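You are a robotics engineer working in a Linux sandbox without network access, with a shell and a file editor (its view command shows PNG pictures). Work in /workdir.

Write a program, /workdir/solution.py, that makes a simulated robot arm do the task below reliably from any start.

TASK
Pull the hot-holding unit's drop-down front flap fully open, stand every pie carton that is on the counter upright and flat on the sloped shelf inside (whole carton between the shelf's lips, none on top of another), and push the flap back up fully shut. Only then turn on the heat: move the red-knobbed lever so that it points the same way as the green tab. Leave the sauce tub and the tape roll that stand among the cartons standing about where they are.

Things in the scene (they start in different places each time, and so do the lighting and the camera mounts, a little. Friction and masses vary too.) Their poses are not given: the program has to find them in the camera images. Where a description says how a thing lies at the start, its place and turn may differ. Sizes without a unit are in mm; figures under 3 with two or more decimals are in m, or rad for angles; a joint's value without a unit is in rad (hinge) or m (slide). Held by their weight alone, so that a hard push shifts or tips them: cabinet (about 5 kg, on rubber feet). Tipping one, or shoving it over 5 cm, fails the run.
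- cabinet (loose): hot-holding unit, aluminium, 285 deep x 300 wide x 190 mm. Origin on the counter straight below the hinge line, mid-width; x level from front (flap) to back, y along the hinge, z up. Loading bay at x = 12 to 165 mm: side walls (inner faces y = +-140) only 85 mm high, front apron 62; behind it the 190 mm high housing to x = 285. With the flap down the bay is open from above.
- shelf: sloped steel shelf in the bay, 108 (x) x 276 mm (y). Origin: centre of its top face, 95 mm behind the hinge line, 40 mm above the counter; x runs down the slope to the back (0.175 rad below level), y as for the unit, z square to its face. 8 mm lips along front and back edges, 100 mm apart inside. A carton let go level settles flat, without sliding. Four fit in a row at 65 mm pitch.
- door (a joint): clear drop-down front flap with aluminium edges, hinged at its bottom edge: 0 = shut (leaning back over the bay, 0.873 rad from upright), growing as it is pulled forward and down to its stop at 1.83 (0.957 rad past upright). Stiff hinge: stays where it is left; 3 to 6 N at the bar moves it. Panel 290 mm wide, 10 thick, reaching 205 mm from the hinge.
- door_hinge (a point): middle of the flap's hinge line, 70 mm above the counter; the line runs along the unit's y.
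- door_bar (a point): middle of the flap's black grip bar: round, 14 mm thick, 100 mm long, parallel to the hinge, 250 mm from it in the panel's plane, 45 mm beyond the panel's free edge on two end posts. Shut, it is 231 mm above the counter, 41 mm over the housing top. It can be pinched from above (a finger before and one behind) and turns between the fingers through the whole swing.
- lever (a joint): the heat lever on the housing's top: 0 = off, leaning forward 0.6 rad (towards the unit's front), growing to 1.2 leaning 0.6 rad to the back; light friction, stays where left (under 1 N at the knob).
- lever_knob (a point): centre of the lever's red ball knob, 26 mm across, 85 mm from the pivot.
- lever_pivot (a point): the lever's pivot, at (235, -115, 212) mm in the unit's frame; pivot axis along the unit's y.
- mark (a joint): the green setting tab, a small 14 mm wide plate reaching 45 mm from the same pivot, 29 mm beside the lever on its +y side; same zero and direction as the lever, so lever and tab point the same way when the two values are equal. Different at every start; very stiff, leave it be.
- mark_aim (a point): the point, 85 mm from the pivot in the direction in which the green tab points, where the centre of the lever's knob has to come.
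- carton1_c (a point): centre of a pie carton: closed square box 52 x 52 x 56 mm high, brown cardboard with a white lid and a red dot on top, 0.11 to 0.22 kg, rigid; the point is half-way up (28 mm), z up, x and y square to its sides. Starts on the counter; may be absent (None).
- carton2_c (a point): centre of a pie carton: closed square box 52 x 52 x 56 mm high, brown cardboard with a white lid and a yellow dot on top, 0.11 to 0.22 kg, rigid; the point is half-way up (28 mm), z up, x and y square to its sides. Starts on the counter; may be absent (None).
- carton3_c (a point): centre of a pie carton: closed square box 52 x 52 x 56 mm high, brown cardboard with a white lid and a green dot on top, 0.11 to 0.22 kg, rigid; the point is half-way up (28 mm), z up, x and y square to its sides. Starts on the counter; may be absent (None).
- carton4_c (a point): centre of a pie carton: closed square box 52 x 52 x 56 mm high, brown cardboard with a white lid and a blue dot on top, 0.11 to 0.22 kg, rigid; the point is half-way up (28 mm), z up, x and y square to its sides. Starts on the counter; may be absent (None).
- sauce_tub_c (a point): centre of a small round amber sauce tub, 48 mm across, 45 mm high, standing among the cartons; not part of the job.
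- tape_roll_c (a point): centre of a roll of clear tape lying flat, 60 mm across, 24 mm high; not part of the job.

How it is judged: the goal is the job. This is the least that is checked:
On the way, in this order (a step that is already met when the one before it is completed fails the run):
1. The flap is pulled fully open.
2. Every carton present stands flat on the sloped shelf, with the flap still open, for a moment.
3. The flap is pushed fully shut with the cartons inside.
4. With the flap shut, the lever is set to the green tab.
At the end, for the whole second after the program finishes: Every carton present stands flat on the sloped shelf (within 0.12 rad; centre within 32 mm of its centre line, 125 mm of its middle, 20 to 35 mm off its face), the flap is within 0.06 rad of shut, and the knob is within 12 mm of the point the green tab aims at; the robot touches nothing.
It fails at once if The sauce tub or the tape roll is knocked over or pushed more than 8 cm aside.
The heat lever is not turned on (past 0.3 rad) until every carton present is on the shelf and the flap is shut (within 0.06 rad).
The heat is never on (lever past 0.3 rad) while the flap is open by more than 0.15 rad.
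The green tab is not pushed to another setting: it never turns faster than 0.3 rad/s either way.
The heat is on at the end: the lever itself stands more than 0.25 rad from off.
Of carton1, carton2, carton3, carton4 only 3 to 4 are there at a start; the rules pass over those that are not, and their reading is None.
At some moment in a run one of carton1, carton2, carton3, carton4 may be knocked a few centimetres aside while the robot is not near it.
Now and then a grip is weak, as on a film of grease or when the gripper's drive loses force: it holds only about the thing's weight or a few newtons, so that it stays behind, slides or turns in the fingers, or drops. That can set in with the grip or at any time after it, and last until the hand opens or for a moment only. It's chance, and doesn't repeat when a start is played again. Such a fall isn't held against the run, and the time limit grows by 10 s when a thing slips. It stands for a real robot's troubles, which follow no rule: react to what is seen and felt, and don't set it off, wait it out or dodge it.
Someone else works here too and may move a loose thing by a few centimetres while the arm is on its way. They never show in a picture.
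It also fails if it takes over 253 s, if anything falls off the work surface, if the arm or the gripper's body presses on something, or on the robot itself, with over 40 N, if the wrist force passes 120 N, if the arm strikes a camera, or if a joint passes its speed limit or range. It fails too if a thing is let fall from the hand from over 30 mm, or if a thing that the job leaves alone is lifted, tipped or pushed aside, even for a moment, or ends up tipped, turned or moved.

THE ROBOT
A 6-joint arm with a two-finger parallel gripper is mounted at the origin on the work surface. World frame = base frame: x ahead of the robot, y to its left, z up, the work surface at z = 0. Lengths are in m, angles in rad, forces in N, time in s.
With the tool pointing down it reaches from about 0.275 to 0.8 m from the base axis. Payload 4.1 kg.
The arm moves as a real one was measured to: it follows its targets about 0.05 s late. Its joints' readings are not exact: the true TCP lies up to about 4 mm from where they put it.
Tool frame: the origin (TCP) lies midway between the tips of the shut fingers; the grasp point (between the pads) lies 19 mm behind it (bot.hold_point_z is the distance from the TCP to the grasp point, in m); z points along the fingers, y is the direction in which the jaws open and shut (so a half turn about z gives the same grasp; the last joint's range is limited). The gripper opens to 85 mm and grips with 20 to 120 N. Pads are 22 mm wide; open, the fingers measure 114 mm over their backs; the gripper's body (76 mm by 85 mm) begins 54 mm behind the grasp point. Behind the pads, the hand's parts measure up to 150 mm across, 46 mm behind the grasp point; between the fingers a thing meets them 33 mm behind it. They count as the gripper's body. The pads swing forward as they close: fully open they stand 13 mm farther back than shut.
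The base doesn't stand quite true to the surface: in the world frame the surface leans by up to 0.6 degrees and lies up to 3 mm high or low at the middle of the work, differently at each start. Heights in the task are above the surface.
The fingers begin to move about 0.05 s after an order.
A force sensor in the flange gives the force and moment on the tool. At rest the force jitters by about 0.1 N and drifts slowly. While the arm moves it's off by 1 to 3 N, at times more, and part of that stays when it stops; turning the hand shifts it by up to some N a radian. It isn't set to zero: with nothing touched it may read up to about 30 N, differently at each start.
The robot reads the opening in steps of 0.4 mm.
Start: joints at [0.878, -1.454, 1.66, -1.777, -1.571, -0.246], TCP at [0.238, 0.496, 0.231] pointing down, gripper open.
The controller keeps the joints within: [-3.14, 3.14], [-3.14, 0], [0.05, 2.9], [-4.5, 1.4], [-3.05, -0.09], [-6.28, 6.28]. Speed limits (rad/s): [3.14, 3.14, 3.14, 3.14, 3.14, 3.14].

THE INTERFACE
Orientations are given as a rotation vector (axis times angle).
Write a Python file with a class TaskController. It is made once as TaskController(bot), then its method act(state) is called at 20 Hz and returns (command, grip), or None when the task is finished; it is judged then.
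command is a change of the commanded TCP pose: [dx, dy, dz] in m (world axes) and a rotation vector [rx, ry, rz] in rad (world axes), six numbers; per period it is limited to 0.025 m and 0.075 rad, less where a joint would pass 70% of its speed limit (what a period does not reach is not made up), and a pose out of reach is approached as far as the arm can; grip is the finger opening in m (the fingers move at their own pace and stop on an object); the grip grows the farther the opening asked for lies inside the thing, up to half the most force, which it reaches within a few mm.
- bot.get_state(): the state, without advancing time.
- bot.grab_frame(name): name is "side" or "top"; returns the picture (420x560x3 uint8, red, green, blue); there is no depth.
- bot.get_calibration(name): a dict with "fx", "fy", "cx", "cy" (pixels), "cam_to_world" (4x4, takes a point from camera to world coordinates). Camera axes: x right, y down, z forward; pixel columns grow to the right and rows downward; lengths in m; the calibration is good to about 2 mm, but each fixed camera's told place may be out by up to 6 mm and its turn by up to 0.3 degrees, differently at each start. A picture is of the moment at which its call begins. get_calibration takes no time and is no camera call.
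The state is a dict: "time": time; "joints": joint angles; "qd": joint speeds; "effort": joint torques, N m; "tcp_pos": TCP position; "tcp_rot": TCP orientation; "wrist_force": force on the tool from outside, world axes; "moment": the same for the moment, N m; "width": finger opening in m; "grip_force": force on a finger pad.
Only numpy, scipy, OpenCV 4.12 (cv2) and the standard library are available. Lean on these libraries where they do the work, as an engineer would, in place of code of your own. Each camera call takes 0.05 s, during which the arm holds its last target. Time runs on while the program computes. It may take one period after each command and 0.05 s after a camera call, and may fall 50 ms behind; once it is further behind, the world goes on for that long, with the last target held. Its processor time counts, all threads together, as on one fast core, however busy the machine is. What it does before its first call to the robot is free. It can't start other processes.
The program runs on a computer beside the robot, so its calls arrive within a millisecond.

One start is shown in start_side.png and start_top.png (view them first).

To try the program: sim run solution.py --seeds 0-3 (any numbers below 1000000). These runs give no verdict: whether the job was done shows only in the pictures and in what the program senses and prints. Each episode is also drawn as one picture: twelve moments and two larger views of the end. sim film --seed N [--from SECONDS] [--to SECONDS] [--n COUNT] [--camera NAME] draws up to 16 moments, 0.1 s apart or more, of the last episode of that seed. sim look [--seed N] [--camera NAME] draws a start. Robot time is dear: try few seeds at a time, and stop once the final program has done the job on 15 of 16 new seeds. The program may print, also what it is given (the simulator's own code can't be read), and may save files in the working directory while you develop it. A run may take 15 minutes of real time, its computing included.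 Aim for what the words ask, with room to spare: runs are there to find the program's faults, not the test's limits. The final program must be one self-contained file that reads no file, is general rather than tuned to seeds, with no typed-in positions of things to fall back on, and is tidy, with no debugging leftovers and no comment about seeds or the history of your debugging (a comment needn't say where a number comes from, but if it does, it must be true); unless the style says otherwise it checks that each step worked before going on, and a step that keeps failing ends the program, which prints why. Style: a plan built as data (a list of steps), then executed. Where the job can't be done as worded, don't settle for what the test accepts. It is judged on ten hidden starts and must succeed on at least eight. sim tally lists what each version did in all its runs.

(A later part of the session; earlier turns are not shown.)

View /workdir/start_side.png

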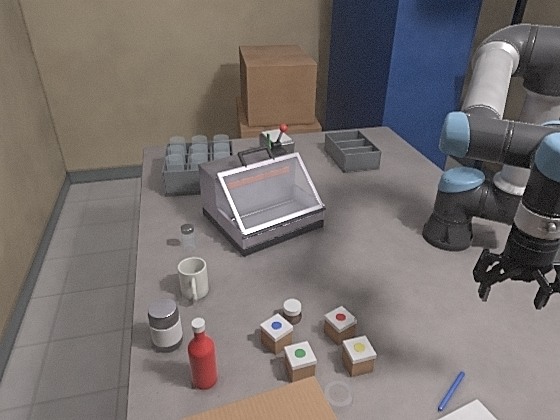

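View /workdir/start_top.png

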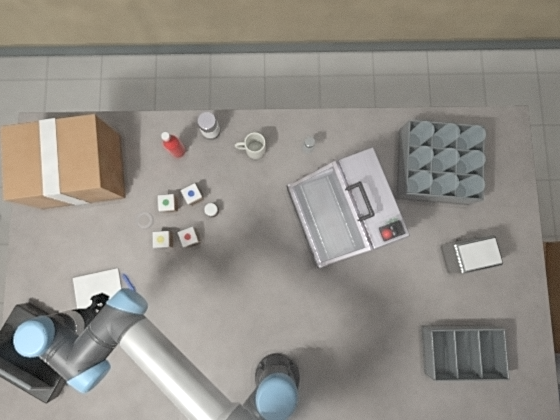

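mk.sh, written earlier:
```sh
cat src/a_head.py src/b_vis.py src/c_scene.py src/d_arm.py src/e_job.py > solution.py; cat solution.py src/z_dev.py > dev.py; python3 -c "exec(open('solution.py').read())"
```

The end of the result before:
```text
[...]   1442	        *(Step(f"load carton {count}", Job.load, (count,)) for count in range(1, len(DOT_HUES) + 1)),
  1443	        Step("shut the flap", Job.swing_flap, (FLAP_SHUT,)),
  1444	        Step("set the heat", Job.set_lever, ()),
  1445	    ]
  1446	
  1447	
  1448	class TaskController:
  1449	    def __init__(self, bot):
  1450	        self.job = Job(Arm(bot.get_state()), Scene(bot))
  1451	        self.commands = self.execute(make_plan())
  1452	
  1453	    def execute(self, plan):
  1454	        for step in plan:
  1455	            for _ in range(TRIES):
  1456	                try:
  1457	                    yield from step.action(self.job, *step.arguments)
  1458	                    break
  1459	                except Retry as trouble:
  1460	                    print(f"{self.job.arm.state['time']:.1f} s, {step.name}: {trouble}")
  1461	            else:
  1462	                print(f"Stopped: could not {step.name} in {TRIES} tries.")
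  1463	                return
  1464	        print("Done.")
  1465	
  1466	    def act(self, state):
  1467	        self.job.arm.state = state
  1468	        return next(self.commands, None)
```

```bash
cd /workdir && cat mk.sh && wc -l src/*.py && cat src/a_head.py src/b_vis.py
```

```bash
cd /workdir && cat src/c_scene.py src/d_arm.py
```

```bash
cd /workdir && cat src/e_job.py
```

```text
cat src/a_head.py src/b_vis.py src/c_scene.py src/d_arm.py src/e_job.py > solution.py; cat solution.py src/z_dev.py > dev.py; cat dev.py src/y_drop.py > drop.py; python3 -c "exec(open('solution.py').read())"
   94 src/a_head.py
  446 src/b_vis.py
  329 src/c_scene.py
  105 src/d_arm.py
  494 src/e_job.py
   22 src/x1.py
   35 src/y_drop.py
   53 src/z_dev.py
 1578 total
"""Load pie cartons into a hot-holding unit, shut its flap and set the heat.

The job is a list of steps (see make_plan).  Each step is a generator that
yields one robot command per period, looks before it touches anything, checks
its own result and raises Retry when that is not as it should be.

Lengths are in m, angles in rad; drawings of parts are written in mm.
"""
from collections import namedtuple
from itertools import product

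import cv2
import numpy as np
from scipy.ndimage import map_coordinates, maximum_filter
from scipy.optimize import least_squares, minimize
from scipy.spatial.transform import Rotation

MM = 1e-3
PERIOD = 0.05
UP = np.array([0.0, 0.0, 1.0])

# The unit, in its own frame.
HINGE = np.array([0, 0, 70]) * MM
BAR_RADIUS = 250 * MM
FLAP_LEAN = 0.873
FLAP_SHUT, FLAP_OPEN = 0.0, 1.83
PIVOT = np.array([235, -115, 212]) * MM
LEVER_LENGTH, LEVER_LEAN, LEVER_RANGE = 85 * MM, 0.6, 1.2
KNOB_SIZE = 26 * MM
SHELF_CENTRE = np.array([95, 0, 40]) * MM
SHELF_SLOPE = 0.175
SHELF_HALF_DEPTH, BAY_HALF_WIDTH = 50 * MM, 140 * MM

# The loose things.
CARTON_WIDTH, CARTON_HEIGHT = 52 * MM, 56 * MM
DOT_RADIUS = 11 * MM
DOT_HUES = {"red": 0.0, "yellow": 0.95, "green": 2.35, "blue": -2.35}
TUB_RADIUS, TUB_HEIGHT = 24 * MM, 45 * MM
TAPE_RADIUS, TAPE_HEIGHT = 30 * MM, 24 * MM


class Retry(Exception):
    """A step did not have the result it should have had."""


# ---------------------------------------------------------------- geometry

def rigid(shift=(0, 0, 0), turn=(0, 0, 0)):
    pose = np.eye(4)
    pose[:3, :3] = Rotation.from_rotvec(turn).as_matrix()
    pose[:3, 3] = shift
    return pose


def planar(x, y, yaw, z=0.0):
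    return rigid((x, y, z), (0, 0, yaw))


def apply(pose, points):
    return np.asarray(points) @ pose[:3, :3].T + pose[:3, 3]


def unapply(pose, points):
    return (np.asarray(points) - pose[:3, 3]) @ pose[:3, :3]


def wrap(angle, period=2 * np.pi):
    return (angle + period / 2) % period - period / 2


def heading(pose):
    return np.arctan2(pose[1, 0], pose[0, 0])


def flap_frame(angle):
    """The flap in the unit's frame: z from the hinge to the bar, x inwards."""
    return rigid(HINGE, (0, FLAP_LEAN - angle, 0))


def lever_frame(angle):
    """The lever or the tab in the unit's frame: z from the pivot outwards."""
    return rigid(PIVOT, (0, angle - LEVER_LEAN, 0))


def bar_point(angle):
    return apply(flap_frame(angle), BAR_RADIUS * UP)


def knob_point(angle):
    return apply(lever_frame(angle), LEVER_LENGTH * UP)


SHELF = rigid(SHELF_CENTRE, (0, SHELF_SLOPE, 0))


# ---------------------------------------------------------------- pictures

class Camera:
    def __init__(self, calibration):
        self.focal = np.array([calibration["fx"], calibration["fy"]])
        self.centre = np.array([calibration["cx"], calibration["cy"]])
        self.told = np.array(calibration["cam_to_world"])
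        self.pose = self.told

    def correct(self, error):
        """Shift and turn the camera away from its told pose."""
        self.pose = self.told @ rigid(error[:3], error[3:])

    def project(self, points):
        local = unapply(self.pose, points)
        return local[..., :2] / local[..., 2:] * self.focal + self.centre


def sample(image, pixels):
    """Bilinear samples of a one-channel image at (column, row) positions."""
    return map_coordinates(image, [pixels[..., 1], pixels[..., 0]], order=1, mode="nearest")


def blur(image, sigma):
    return cv2.GaussianBlur(image, (0, 0), sigma)


def chroma(rgb):
    """Colour without brightness, as a complex number whose angle is the hue."""
    red, green, blue = np.moveaxis(rgb, -1, 0)
    return (red - (green + blue) / 2 + 0.866j * (green - blue)) / (rgb.mean(-1) + 20)


def typical(tints):
    return np.median(tints.real) + 1j * np.median(tints.imag)


class Picture:
    def __init__(self, camera, frames):
        self.camera = camera
        self.rgb = np.mean(frames, axis=0, dtype=np.float32)
        self.grey = blur(cv2.cvtColor(self.rgb, cv2.COLOR_RGB2GRAY), 0.6)

    def colours(self, points):
        """The colours seen at a two-dimensional array of world points."""
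        pixels = self.camera.project(points).astype(np.float32)
        return cv2.remap(self.rgb, pixels, None, cv2.INTER_LINEAR, borderMode=cv2.BORDER_REPLICATE)


class PlanView:
    """A picture redrawn to scale on a rectangle in the x-y plane of a frame."""
    STEP = 2 * MM

    def __init__(self, picture, plane, low, high):
        self.low = np.asarray(low, float)
        self.eye = unapply(plane, picture.camera.pose[:3, 3])
        x, y = np.meshgrid(*(np.arange(a, b, self.STEP) for a, b in zip(low, high)))
        self.xy = np.stack([x, y], -1)
        self.rgb = picture.colours(apply(plane, np.stack([x, y, 0 * x], -1)))
        self.light = np.log(self.rgb.mean(-1) + 20)
        self.chroma = chroma(self.rgb)

    def annulus_mean(self, image, inner, outer):
        reach = int(outer / self.STEP) + 1
        radius = np.hypot(*np.mgrid[-reach:reach + 1, -reach:reach + 1]) * self.STEP
        kernel = ((radius >= inner) & (radius <= outer)).astype(np.float32)
        mean = lambda part: cv2.filter2D(np.ascontiguousarray(part), -1, kernel / kernel.sum())
        return mean(image.real) + 1j * mean(image.imag) if np.iscomplexobj(image) else mean(image)

    def peaks(self, score, least):
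        """Cells (row, column) at which a score peaks, the highest first."""
        cells = np.argwhere((score > least) & (score == maximum_filter(score, 9)))
        return sorted(map(tuple, cells), key=lambda cell: -score[cell])

    def centroid(self, weight, cell, radius):
        """The centre of the blob of high weight around a cell."""
        reach = int(radius / self.STEP) + 1
        window = tuple(slice(max(i - reach, 0), i + reach + 1) for i in cell)
        xy, weight = self.xy[window], weight[window]
        near = np.linalg.norm(xy - self.xy[cell], axis=-1) <= radius
        level = np.percentile(weight[near], 85)
        mass = np.clip(weight[near], 0.3 * level, 0.7 * level) - 0.3 * level + 1e-9
        return np.average(xy[near], axis=0, weights=mass)

    def around(self, image, xy, offsets):
        return sample(image, (xy + offsets - self.low) / self.STEP)


def circle(radius, count=16):
    angles = np.arange(count) * 2 * np.pi / count
    return radius * np.stack([np.cos(angles), np.sin(angles)], -1)


def find_spots(view, hue, radius):
    """Round spots of one hue: (contrast, x-y, cell), the strongest first."""
    tint = (view.chroma * np.exp(-1j * hue)).real.astype(np.float32)
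    inside = view.annulus_mean(tint, 0, 0.8 * radius)
    score = inside - view.annulus_mean(tint, 1.4 * radius, 2 * radius)
    spots = []
    for cell in view.peaks(score, 0.035)[:16]:
        rim = view.around(tint, view.xy[cell], circle(1.7 * radius))
        centre = view.centroid(tint - np.median(rim), cell, 1.6 * radius)
        spots.append((inside[cell] - np.sort(rim)[-2], centre, cell))
    return sorted(spots, key=lambda spot: -spot[0])


def find_dot(view, colour, least=0.06, barred=lambda xy: False):
    """The x-y of a coloured dot with a white lid all around it, or None."""
    for contrast, xy, _ in find_spots(view, DOT_HUES[colour], DOT_RADIUS):
        lid, dot = circle(19 * MM), circle(5 * MM, 8)
        lid_tint, dot_tint = (view.around(view.chroma, xy, ring) for ring in (lid, dot))
        lid_light, dot_light = (view.around(view.light, xy, ring) for ring in (lid, dot))
        white = typical(lid_tint)
        tint = dot_tint.mean() - white
        if (contrast > least and abs(white) < 0.15 and not barred(xy)
                and abs(wrap(np.angle(tint) - DOT_HUES[colour])) < 0.35
                and np.percentile(abs(lid_tint - white), 75) < 0.01 + 0.2 * abs(tint)
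                and np.ptp(np.percentile(lid_light, [20, 80])) < min(0.15 + 3 * contrast, 0.7)
                and np.median(lid_light) > max(dot_light.mean() - 0.1, np.log(80))):
            return xy
    return None


def find_rounds(view, radius, contrast):
    """The x-y of round things whose rim is brighter than the counter, the clearest first."""
    light = blur(view.light, 1.0)
    shifted = lambda xy: np.roll(light, -np.round(xy[::-1] / view.STEP).astype(int), (0, 1))
    falls = [shifted(inner) - shifted(outer)
             for inner, outer in zip(circle(radius - 5 * MM), circle(radius + 4 * MM))]
    return [view.xy[cell] for cell in view.peaks(np.sort(falls, axis=0)[3], contrast)]


# ------------------------------------------------------------- wire models

EDGE, DARK_SIDE, DARK_LINE, BRIGHT_LINE = range(4)
Wires = namedtuple("Wires", "middle half kind side facing radius")
Layout = namedtuple("Layout", "seen pixels along normals radius kind")
Matches = namedtuple("Matches", "points normals offsets weights")


def wires(lines, piece=30, radius=0):
    """Cut lines (start, end, kind, dark side, facing), in mm, into short pieces.

    A line is looked for only by a camera that stands in its facing direction.
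    """
    rows = []
    for start, end, kind, side, facing in lines:
        start, span = np.array(start, float), np.subtract(end, start)
        count = max(round(np.linalg.norm(span) / piece), 1)
        rows += [((start + span * (i + 0.5) / count) * MM, span / count / 2 * MM,
                  kind, side, facing, radius * MM)
                 for i in range(count)]
    return Wires(*(np.array(column) for column in zip(*rows)))


def moved(model, pose):
    turn = pose[:3, :3].T
    return Wires(apply(pose, model.middle), model.half @ turn, model.kind,
                 model.side @ turn, model.facing @ turn, model.radius)


def joined(*models):
    return Wires(*(np.concatenate(column) for column in zip(*models)))


def body_wires():
    anywhere, above, overhead = (0, 0, 0), (0, 0, 1), (0, 0, 0.4)
    front, back, below = (-1, 0, 0), (1, 0, 0), (0, 0, -1)
    lines = [
        ((283.5, -150, 190), (283.5, 150, 190), EDGE, anywhere, above),  # housing top
        ((2, -150, 29), (2, 150, 29), DARK_SIDE, below, front),  # black plinth
        ((2, -150, 1), (2, 150, 1), DARK_SIDE, above, front),
        ((200, -137, 194), (200, -93, 194), DARK_SIDE, back, overhead),  # black plate under the lever
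        ((271.5, -137, 194), (271.5, -93, 194), DARK_SIDE, front, overhead),
        ((200, -137.5, 194), (270, -137.5, 194), DARK_SIDE, (0, 1, 0), overhead),
    ]
    for y in (-148.7, 148.7):
        out = (0, np.sign(y), 0)
        lines += [
            ((165, y, 190), (285, y, 190), EDGE, anywhere, above),
            ((12, y, 29), (285, y, 29), DARK_SIDE, below, out),
            ((12, y, 1), (285, y, 1), DARK_SIDE, above, out),
            ((285, y, 30), (285, y, 190), EDGE, anywhere, out),
            ((165, y, 95), (165, y, 180), EDGE, anywhere, out),
        ]
    return wires(lines)


def flap_wires():
    def rods(ends, kind, piece, radius):
        return wires([(start, end, kind, (0, 0, 0), (0, 0, 0)) for start, end in ends], piece, radius)

    bar = [((0, -45, 250), (0, 45, 250))]
    posts = [((0, y, 212), (0, y, 242)) for y in (-50, 50)]
    frame = [((0, -135, 199), (0, 135, 199))] + [((0, y, 20), (0, y, 190)) for y in (-139, 139)]
    return joined(rods(bar, DARK_LINE, 8, 7), rods(posts, DARK_LINE, 10, 5), rods(frame, BRIGHT_LINE, 45, 7))


BODY, FLAP = body_wires(), flap_wires()


def lay_out(camera, model):
    """Where a camera sees the wires; normals point from the dark side to the bright one."""
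    sight = camera.pose[:3, 3] - model.middle
    distance = np.linalg.norm(sight, axis=-1)
    pixels = camera.project(model.middle)
    along = camera.project(model.middle + model.half) - pixels
    length = np.linalg.norm(along, axis=-1)
    normals = along[:, ::-1] * [1, -1] / length[:, None]
    dark = camera.project(model.middle + MM * model.side) - pixels
    normals[(normals * dark).sum(-1) > 0] *= -1
    facing = (sight * model.facing).sum(-1) / distance > 0.25
    seen = (facing | ~model.facing.any(-1)) & (length > 0.7)
    radius = model.radius * camera.focal[0] / distance
    return Layout(seen, *(part[seen] for part in (pixels, along, normals, radius, model.kind)))


def wire_contrast(picture, layout, pixels):
    """The contrast that each wire has at trial pixels, given as (wire, trial, 2)."""
    def grey(offset):
        shifted = pixels + (layout.normals * offset[:, None])[:, None]
        return cv2.remap(picture.grey, shifted.astype(np.float32), None, cv2.INTER_CUBIC)

    inner, outer = layout.radius - 0.8, layout.radius + 0.8
    low, high = grey(-outer), grey(outer)
    core = (grey(-inner) + grey(inner)) / 2
    step, ridge = high - low, core - (low + high) / 2
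    kind = layout.kind[:, None]
    contrast = np.select([kind == EDGE, kind == DARK_SIDE, kind == DARK_LINE],
                         [abs(step), step, -ridge - abs(step) / 5], ridge - abs(step) / 5)
    return contrast / (core + 60)


def wire_scores(pictures, model, poses):
    """How well a model agrees with the pictures (0 to 1), at each of similar poses."""
    poses = np.asarray(poses)
    points = np.einsum("pij,wj->wpi", poses[:, :3, :3], model.middle) + poses[:, :3, 3]
    midway = moved(model, poses[len(poses) // 2])
    contrasts = []
    for picture in pictures:
        layout = lay_out(picture.camera, midway)
        contrasts.append(wire_contrast(picture, layout, picture.camera.project(points[layout.seen])))
    return np.tanh(np.vstack(contrasts).clip(0) / 0.12).mean(0)


def match_wires(picture, model, pose, reach):
    """Find each wire in a picture, up to `reach` pixels from where it should be."""
    layout = lay_out(picture.camera, moved(model, pose))
    offsets = np.arange(-reach, reach + 0.01, 0.1)
    trials = layout.pixels[:, None] + offsets[:, None] * layout.normals[:, None]
    contrast = np.mean([wire_contrast(picture, layout, trials + share * layout.along[:, None])
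                        for share in np.linspace(-0.8, 0.8, 5)], axis=0)
    best = contrast.argmax(1)
    weights = np.tanh(contrast.max(1).clip(0) / 0.1) * np.where(layout.kind == BRIGHT_LINE, 0.2, 1.0)
    weights[(best == 0) | (best == len(offsets) - 1)] = 0
    found = (layout.pixels * layout.normals).sum(-1) + offsets[best]
    return Matches(model.middle[layout.seen], layout.normals, found, weights)


def wire_errors(camera, matches, pose):
    pixels = camera.project(apply(pose, matches.points))
    return matches.weights * ((pixels * matches.normals).sum(-1) - matches.offsets)


# ------------------------------------------------ the wrist cap as a marker

OUTWARDS = circle(1.0, 20)


def cap_points(state):
    """Points on the blue cap that tops the wrist, for a hand that points straight down."""
    ring = circle(1.0, 48)
    base = state["joints"][0]
    hem = 294.5 - 17 * ring @ [np.cos(base), np.sin(base)]
    rings = [np.column_stack([radius * ring, np.broadcast_to(height, len(ring))])
             for radius, height in ((29, 328.2), (35.4, 321.8), (38.2, hem))]
    return np.vstack(rings) * MM + state["tcp_pos"]


def match_cap(picture, points, reach):
    """Find the cap's outline in a picture, up to `reach` pixels from where it should be."""
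    pixels = picture.camera.project(points)
    extreme = (pixels @ OUTWARDS.T).argmax(0)
    pixels = pixels[extreme]
    blue = blur(picture.rgb[..., 1] - picture.rgb[..., 0], 0.8)
    offsets = np.arange(-reach, reach + 0.01, 0.1)
    trials = pixels[:, None] + offsets[:, None] * OUTWARDS[:, None]
    fall = sample(blue, trials - OUTWARDS[:, None]) - sample(blue, trials + OUTWARDS[:, None])
    best = fall.argmax(1)
    inside = ((pixels > reach + 2) & (pixels < np.array(blue.shape[::-1]) - reach - 2)).all(1)
    weights = inside & (fall.max(1) > 6) & (best > 0) & (best < len(offsets) - 1)
    return Matches(points[extreme], OUTWARDS, (pixels * OUTWARDS).sum(-1) + offsets[best], weights)


# ------------------------------------------------------------ the green tab

TAB_HALF_WIDTH, TAB_LENGTH, TAB_ASIDE = 7 * MM, 45 * MM, 29 * MM
TAB_THICKNESS, TAB_HUB_RADIUS = 4 * MM, 11.5 * MM
COLOUR_BLUR = 1.8  # pixels; the cameras smear colour far more than brightness
TAB_TOP_LIGHT, TAB_SHADE, TAB_SHIFT = 0.3, 0.4, 20.0


def tab_patches():
    """Small patches of the tab's surface, in its own frame: centres and area vectors."""
    step = 1.5 * MM
    inside = lambda x, z: ((np.hypot(x, z) < TAB_HUB_RADIUS)
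                           | (abs(x) < TAB_HALF_WIDTH) & (z > 0) & (z < TAB_LENGTH))
    x, z = np.meshgrid((np.arange(-8, 8) + 0.5) * TAB_HALF_WIDTH / 5, (np.arange(-8, 30) + 0.5) * step)
    face = np.stack([x, z], -1)[inside(x, z)]
    patches = [((x, TAB_ASIDE + side * TAB_THICKNESS / 2, z), (0, side * step * TAB_HALF_WIDTH / 5, 0))
               for x, z in face for side in (-1, 1)]
    # The rim, but for the hub's back, which the plate hides from the front and from above.
    rim = [(TAB_HUB_RADIUS * out, out * TAB_HUB_RADIUS * np.pi / 16) for out in circle(1.0, 32)
           if out[0] < 0 and not inside(*1.01 * TAB_HUB_RADIUS * out)]
    rim += [((side * TAB_HALF_WIDTH, z), (side * step, 0))
            for z in np.arange(9 * MM + step / 2, TAB_LENGTH, step) for side in (-1, 1)]
    rim += [((x, TAB_LENGTH), (0, TAB_HALF_WIDTH / 5)) for x in np.arange(-0.9, 1, 0.2) * TAB_HALF_WIDTH]
    patches += [((x, TAB_ASIDE + side * TAB_THICKNESS / 4, z), np.array([dx, 0, dz]) * TAB_THICKNESS / 2)
                for (x, z), (dx, dz) in rim for side in (-1, 1)]
    return tuple(np.array(column) for column in zip(*patches))


TAB_CENTRES, TAB_AREAS = tab_patches()


class TabView:
    """The green in a picture around the tab, to be compared with drawings of the tab."""

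    def __init__(self, picture, unit):
        self.camera, self.unit = picture.camera, unit
        swept = self.camera.project(apply(unit, [apply(lever_frame(angle), (0, TAB_ASIDE, radius))
                                                 for angle in np.linspace(0.2, LEVER_RANGE, 9)
                                                 for radius in np.linspace(0, TAB_LENGTH, 4)]))
        low, high = swept.min(0).astype(int) - 7, swept.max(0).astype(int) + 9
        self.columns, self.rows = (np.arange(a, b) for a, b in zip(low, high))
        window = np.ix_(self.rows, self.columns)
        red, green, blue = np.moveaxis(picture.rgb[window], -1, 0)
        knob = red - green - 2 * (green - blue).clip(0) > 30
        glare = blur((picture.rgb[window].min(-1) > 248).astype(np.float32), 1.0) > 0.5
        pixels = np.stack(np.meshgrid(self.columns, self.rows), -1)
        near = np.linalg.norm(pixels[:, :, None] - swept, axis=-1).min(-1) < 7
        self.used = near & ~glare & (cv2.dilate(knob.astype(np.uint8), np.ones((5, 5))) == 0)
        self.green = (green - 0.47 * red - 0.53 * blue)[self.used]  # zero for grey and for brown
        grey = blur(picture.grey, COLOUR_BLUR)[window][self.used] / 100
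        self.background = np.column_stack([np.ones_like(grey), grey])

    def misfit(self, angle, shift):
        """What is left of the green after the best lit drawing of the tab is taken away."""
        pose = self.unit @ lever_frame(angle)
        eye = unapply(pose, self.camera.pose[:3, 3])
        cover = TAB_AREAS @ eye / np.linalg.norm(eye) ** 3 * self.camera.focal.prod()
        seen = cover > 0
        pixels = self.camera.project(apply(pose, TAB_CENTRES[seen])) + shift
        normals = TAB_AREAS[seen] @ pose[:3, :3].T
        normals /= np.linalg.norm(normals, axis=1, keepdims=True)
        across, down = (np.exp(-0.5 * ((line[:, None] - at) / COLOUR_BLUR) ** 2) / (2.507 * COLOUR_BLUR)
                        for line, at in zip((self.columns, self.rows), pixels.T))
        shades = [1 + TAB_TOP_LIGHT * normals[:, 2], *normals.T]
        drawings = [((down * cover[seen] * shade) @ across.T)[self.used] for shade in shades]
        terms = np.vstack([np.column_stack([*drawings, self.background]), TAB_SHADE * np.eye(6)[1:4]])
        wanted = np.append(self.green, np.zeros(3))
        return np.append(wanted - terms @ np.linalg.lstsq(terms, wanted, rcond=None)[0], 1.5 * TAB_SHIFT * shift)


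def fit_tab(views):
    def errors(values):
        shifts = values[1:].reshape(-1, 2)
        return np.concatenate([view.misfit(values[0], shift) for view, shift in zip(views, shifts)])

    starts = [np.append(angle, np.zeros(2 * len(views))) for angle in np.arange(0.2, LEVER_RANGE, 0.1)]
    return least_squares(errors, min(starts, key=lambda values: np.square(errors(values)).sum())).x[0]


# ---------------------------------------------------- cartons that have fallen

LID_DEPTH, BROWN_HUE = 11 * MM, 0.5
LARGEST_BLOB = 1800  # pixels; brown things that are larger are not cartons
CARTON_HALF = np.array([CARTON_WIDTH, CARTON_WIDTH, CARTON_HEIGHT]) / 2


def carton_patches():
    """Patches of a carton's surface about its centre: centres, area vectors, which are lid."""
    across = np.linspace(-0.8, 0.8, 5)
    faces = [np.roll([side, a, b], axis) for axis in range(3) for side in (-1, 1) for a in across for b in across]
    centres = np.array(faces) * CARTON_HALF
    areas = np.trunc(faces) * (CARTON_WIDTH / 5) ** 2
    return centres, areas, centres[:, 2] > CARTON_HALF[2] - LID_DEPTH


CARTON_CENTRES, CARTON_AREAS, CARTON_LID = carton_patches()


class CardboardView:
    """How much each pixel looks like a carton's side and like its lid."""

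    def __init__(self, picture, known_poses):
        self.camera = picture.camera
        tint = chroma(picture.rgb)
        tint = (tint - typical(tint[len(tint) // 2:])) * np.exp(-1j * BROWN_HUE)
        self.brown = ((tint.real - 2.2 * abs(tint.imag) - 0.03) / 0.2).clip(0, 1).astype(np.float32)
        _, labels, stats, _ = cv2.connectedComponentsWithStats((self.brown > 0.2).astype(np.uint8))
        self.brown[(stats[labels, cv2.CC_STAT_AREA] > LARGEST_BLOB) & (labels > 0)] = 0
        around = cv2.medianBlur(picture.grey.astype(np.uint8), 41)
        self.white = (((picture.grey + 20) / (around + 20.0) - 1) / 0.25).clip(-0.3, 1).astype(np.float32)
        self.white = self.white * (1 - self.brown) - 0.5 * self.brown
        for pose in known_poses:
            outline = cv2.convexHull(self.camera.project(apply(pose, 1.1 * CARTON_CENTRES)).round().astype(np.int32))
            cv2.fillConvexPoly(self.brown, outline, 0.3)
            cv2.fillConvexPoly(self.white, outline, 0.0)

    def agreement(self, pose):
        """The share of a carton at a pose that looks as it should, less the share that does not."""
        eye = unapply(pose, self.camera.pose[:3, 3])
        cover = (CARTON_AREAS @ eye / np.linalg.norm(eye)).clip(0) / CARTON_WIDTH ** 2
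        pixels = self.camera.project(apply(pose, CARTON_CENTRES))
        return cover @ np.where(CARTON_LID, sample(self.white, pixels), 2 * sample(self.brown, pixels) - 1)


def fit_fallen(views, floor, xy, level):
    """The best (agreement, pose) for a carton resting on any face near a point on a floor.

    Unless it is known to lie `level` on the floor, its height and lean are sought as well.
    """
    free = [0, 1, 5] if level else list(range(6))
    fits = []
    for flip, height, quarters in ((0, CARTON_HEIGHT, 1), (np.pi / 2, CARTON_WIDTH, 4), (np.pi, CARTON_HEIGHT, 1)):
        def placed(values):
            change = np.zeros(6)
            change[free] = values
            centre = np.append(xy, height / 2) + change[:3] * 40 * MM
            return floor @ rigid(centre, (*change[3:5], 0)) @ planar(0, 0, change[5]) @ rigid(turn=(flip, 0, 0))

        def misfit(values):
            pose = placed(values)
            return -sum(view.agreement(pose) for view in views)

        for quarter in range(quarters):
            yaws = (quarter + np.arange(0, 1, 0.2)) * np.pi / 2
            start = min((np.append(np.zeros(len(free) - 1), yaw) for yaw in yaws), key=misfit)
            options = {"initial_simplex": np.vstack([start, start + 0.2 * np.eye(len(free))]),
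                       "xatol": 0.02, "fatol": 0.005, "maxfev": 250}
            fit = minimize(misfit, start, method="Nelder-Mead", options=options)
            fits.append((-fit.fun, placed(fit.x)))
    return max(fits, key=lambda fit: fit[0])
```

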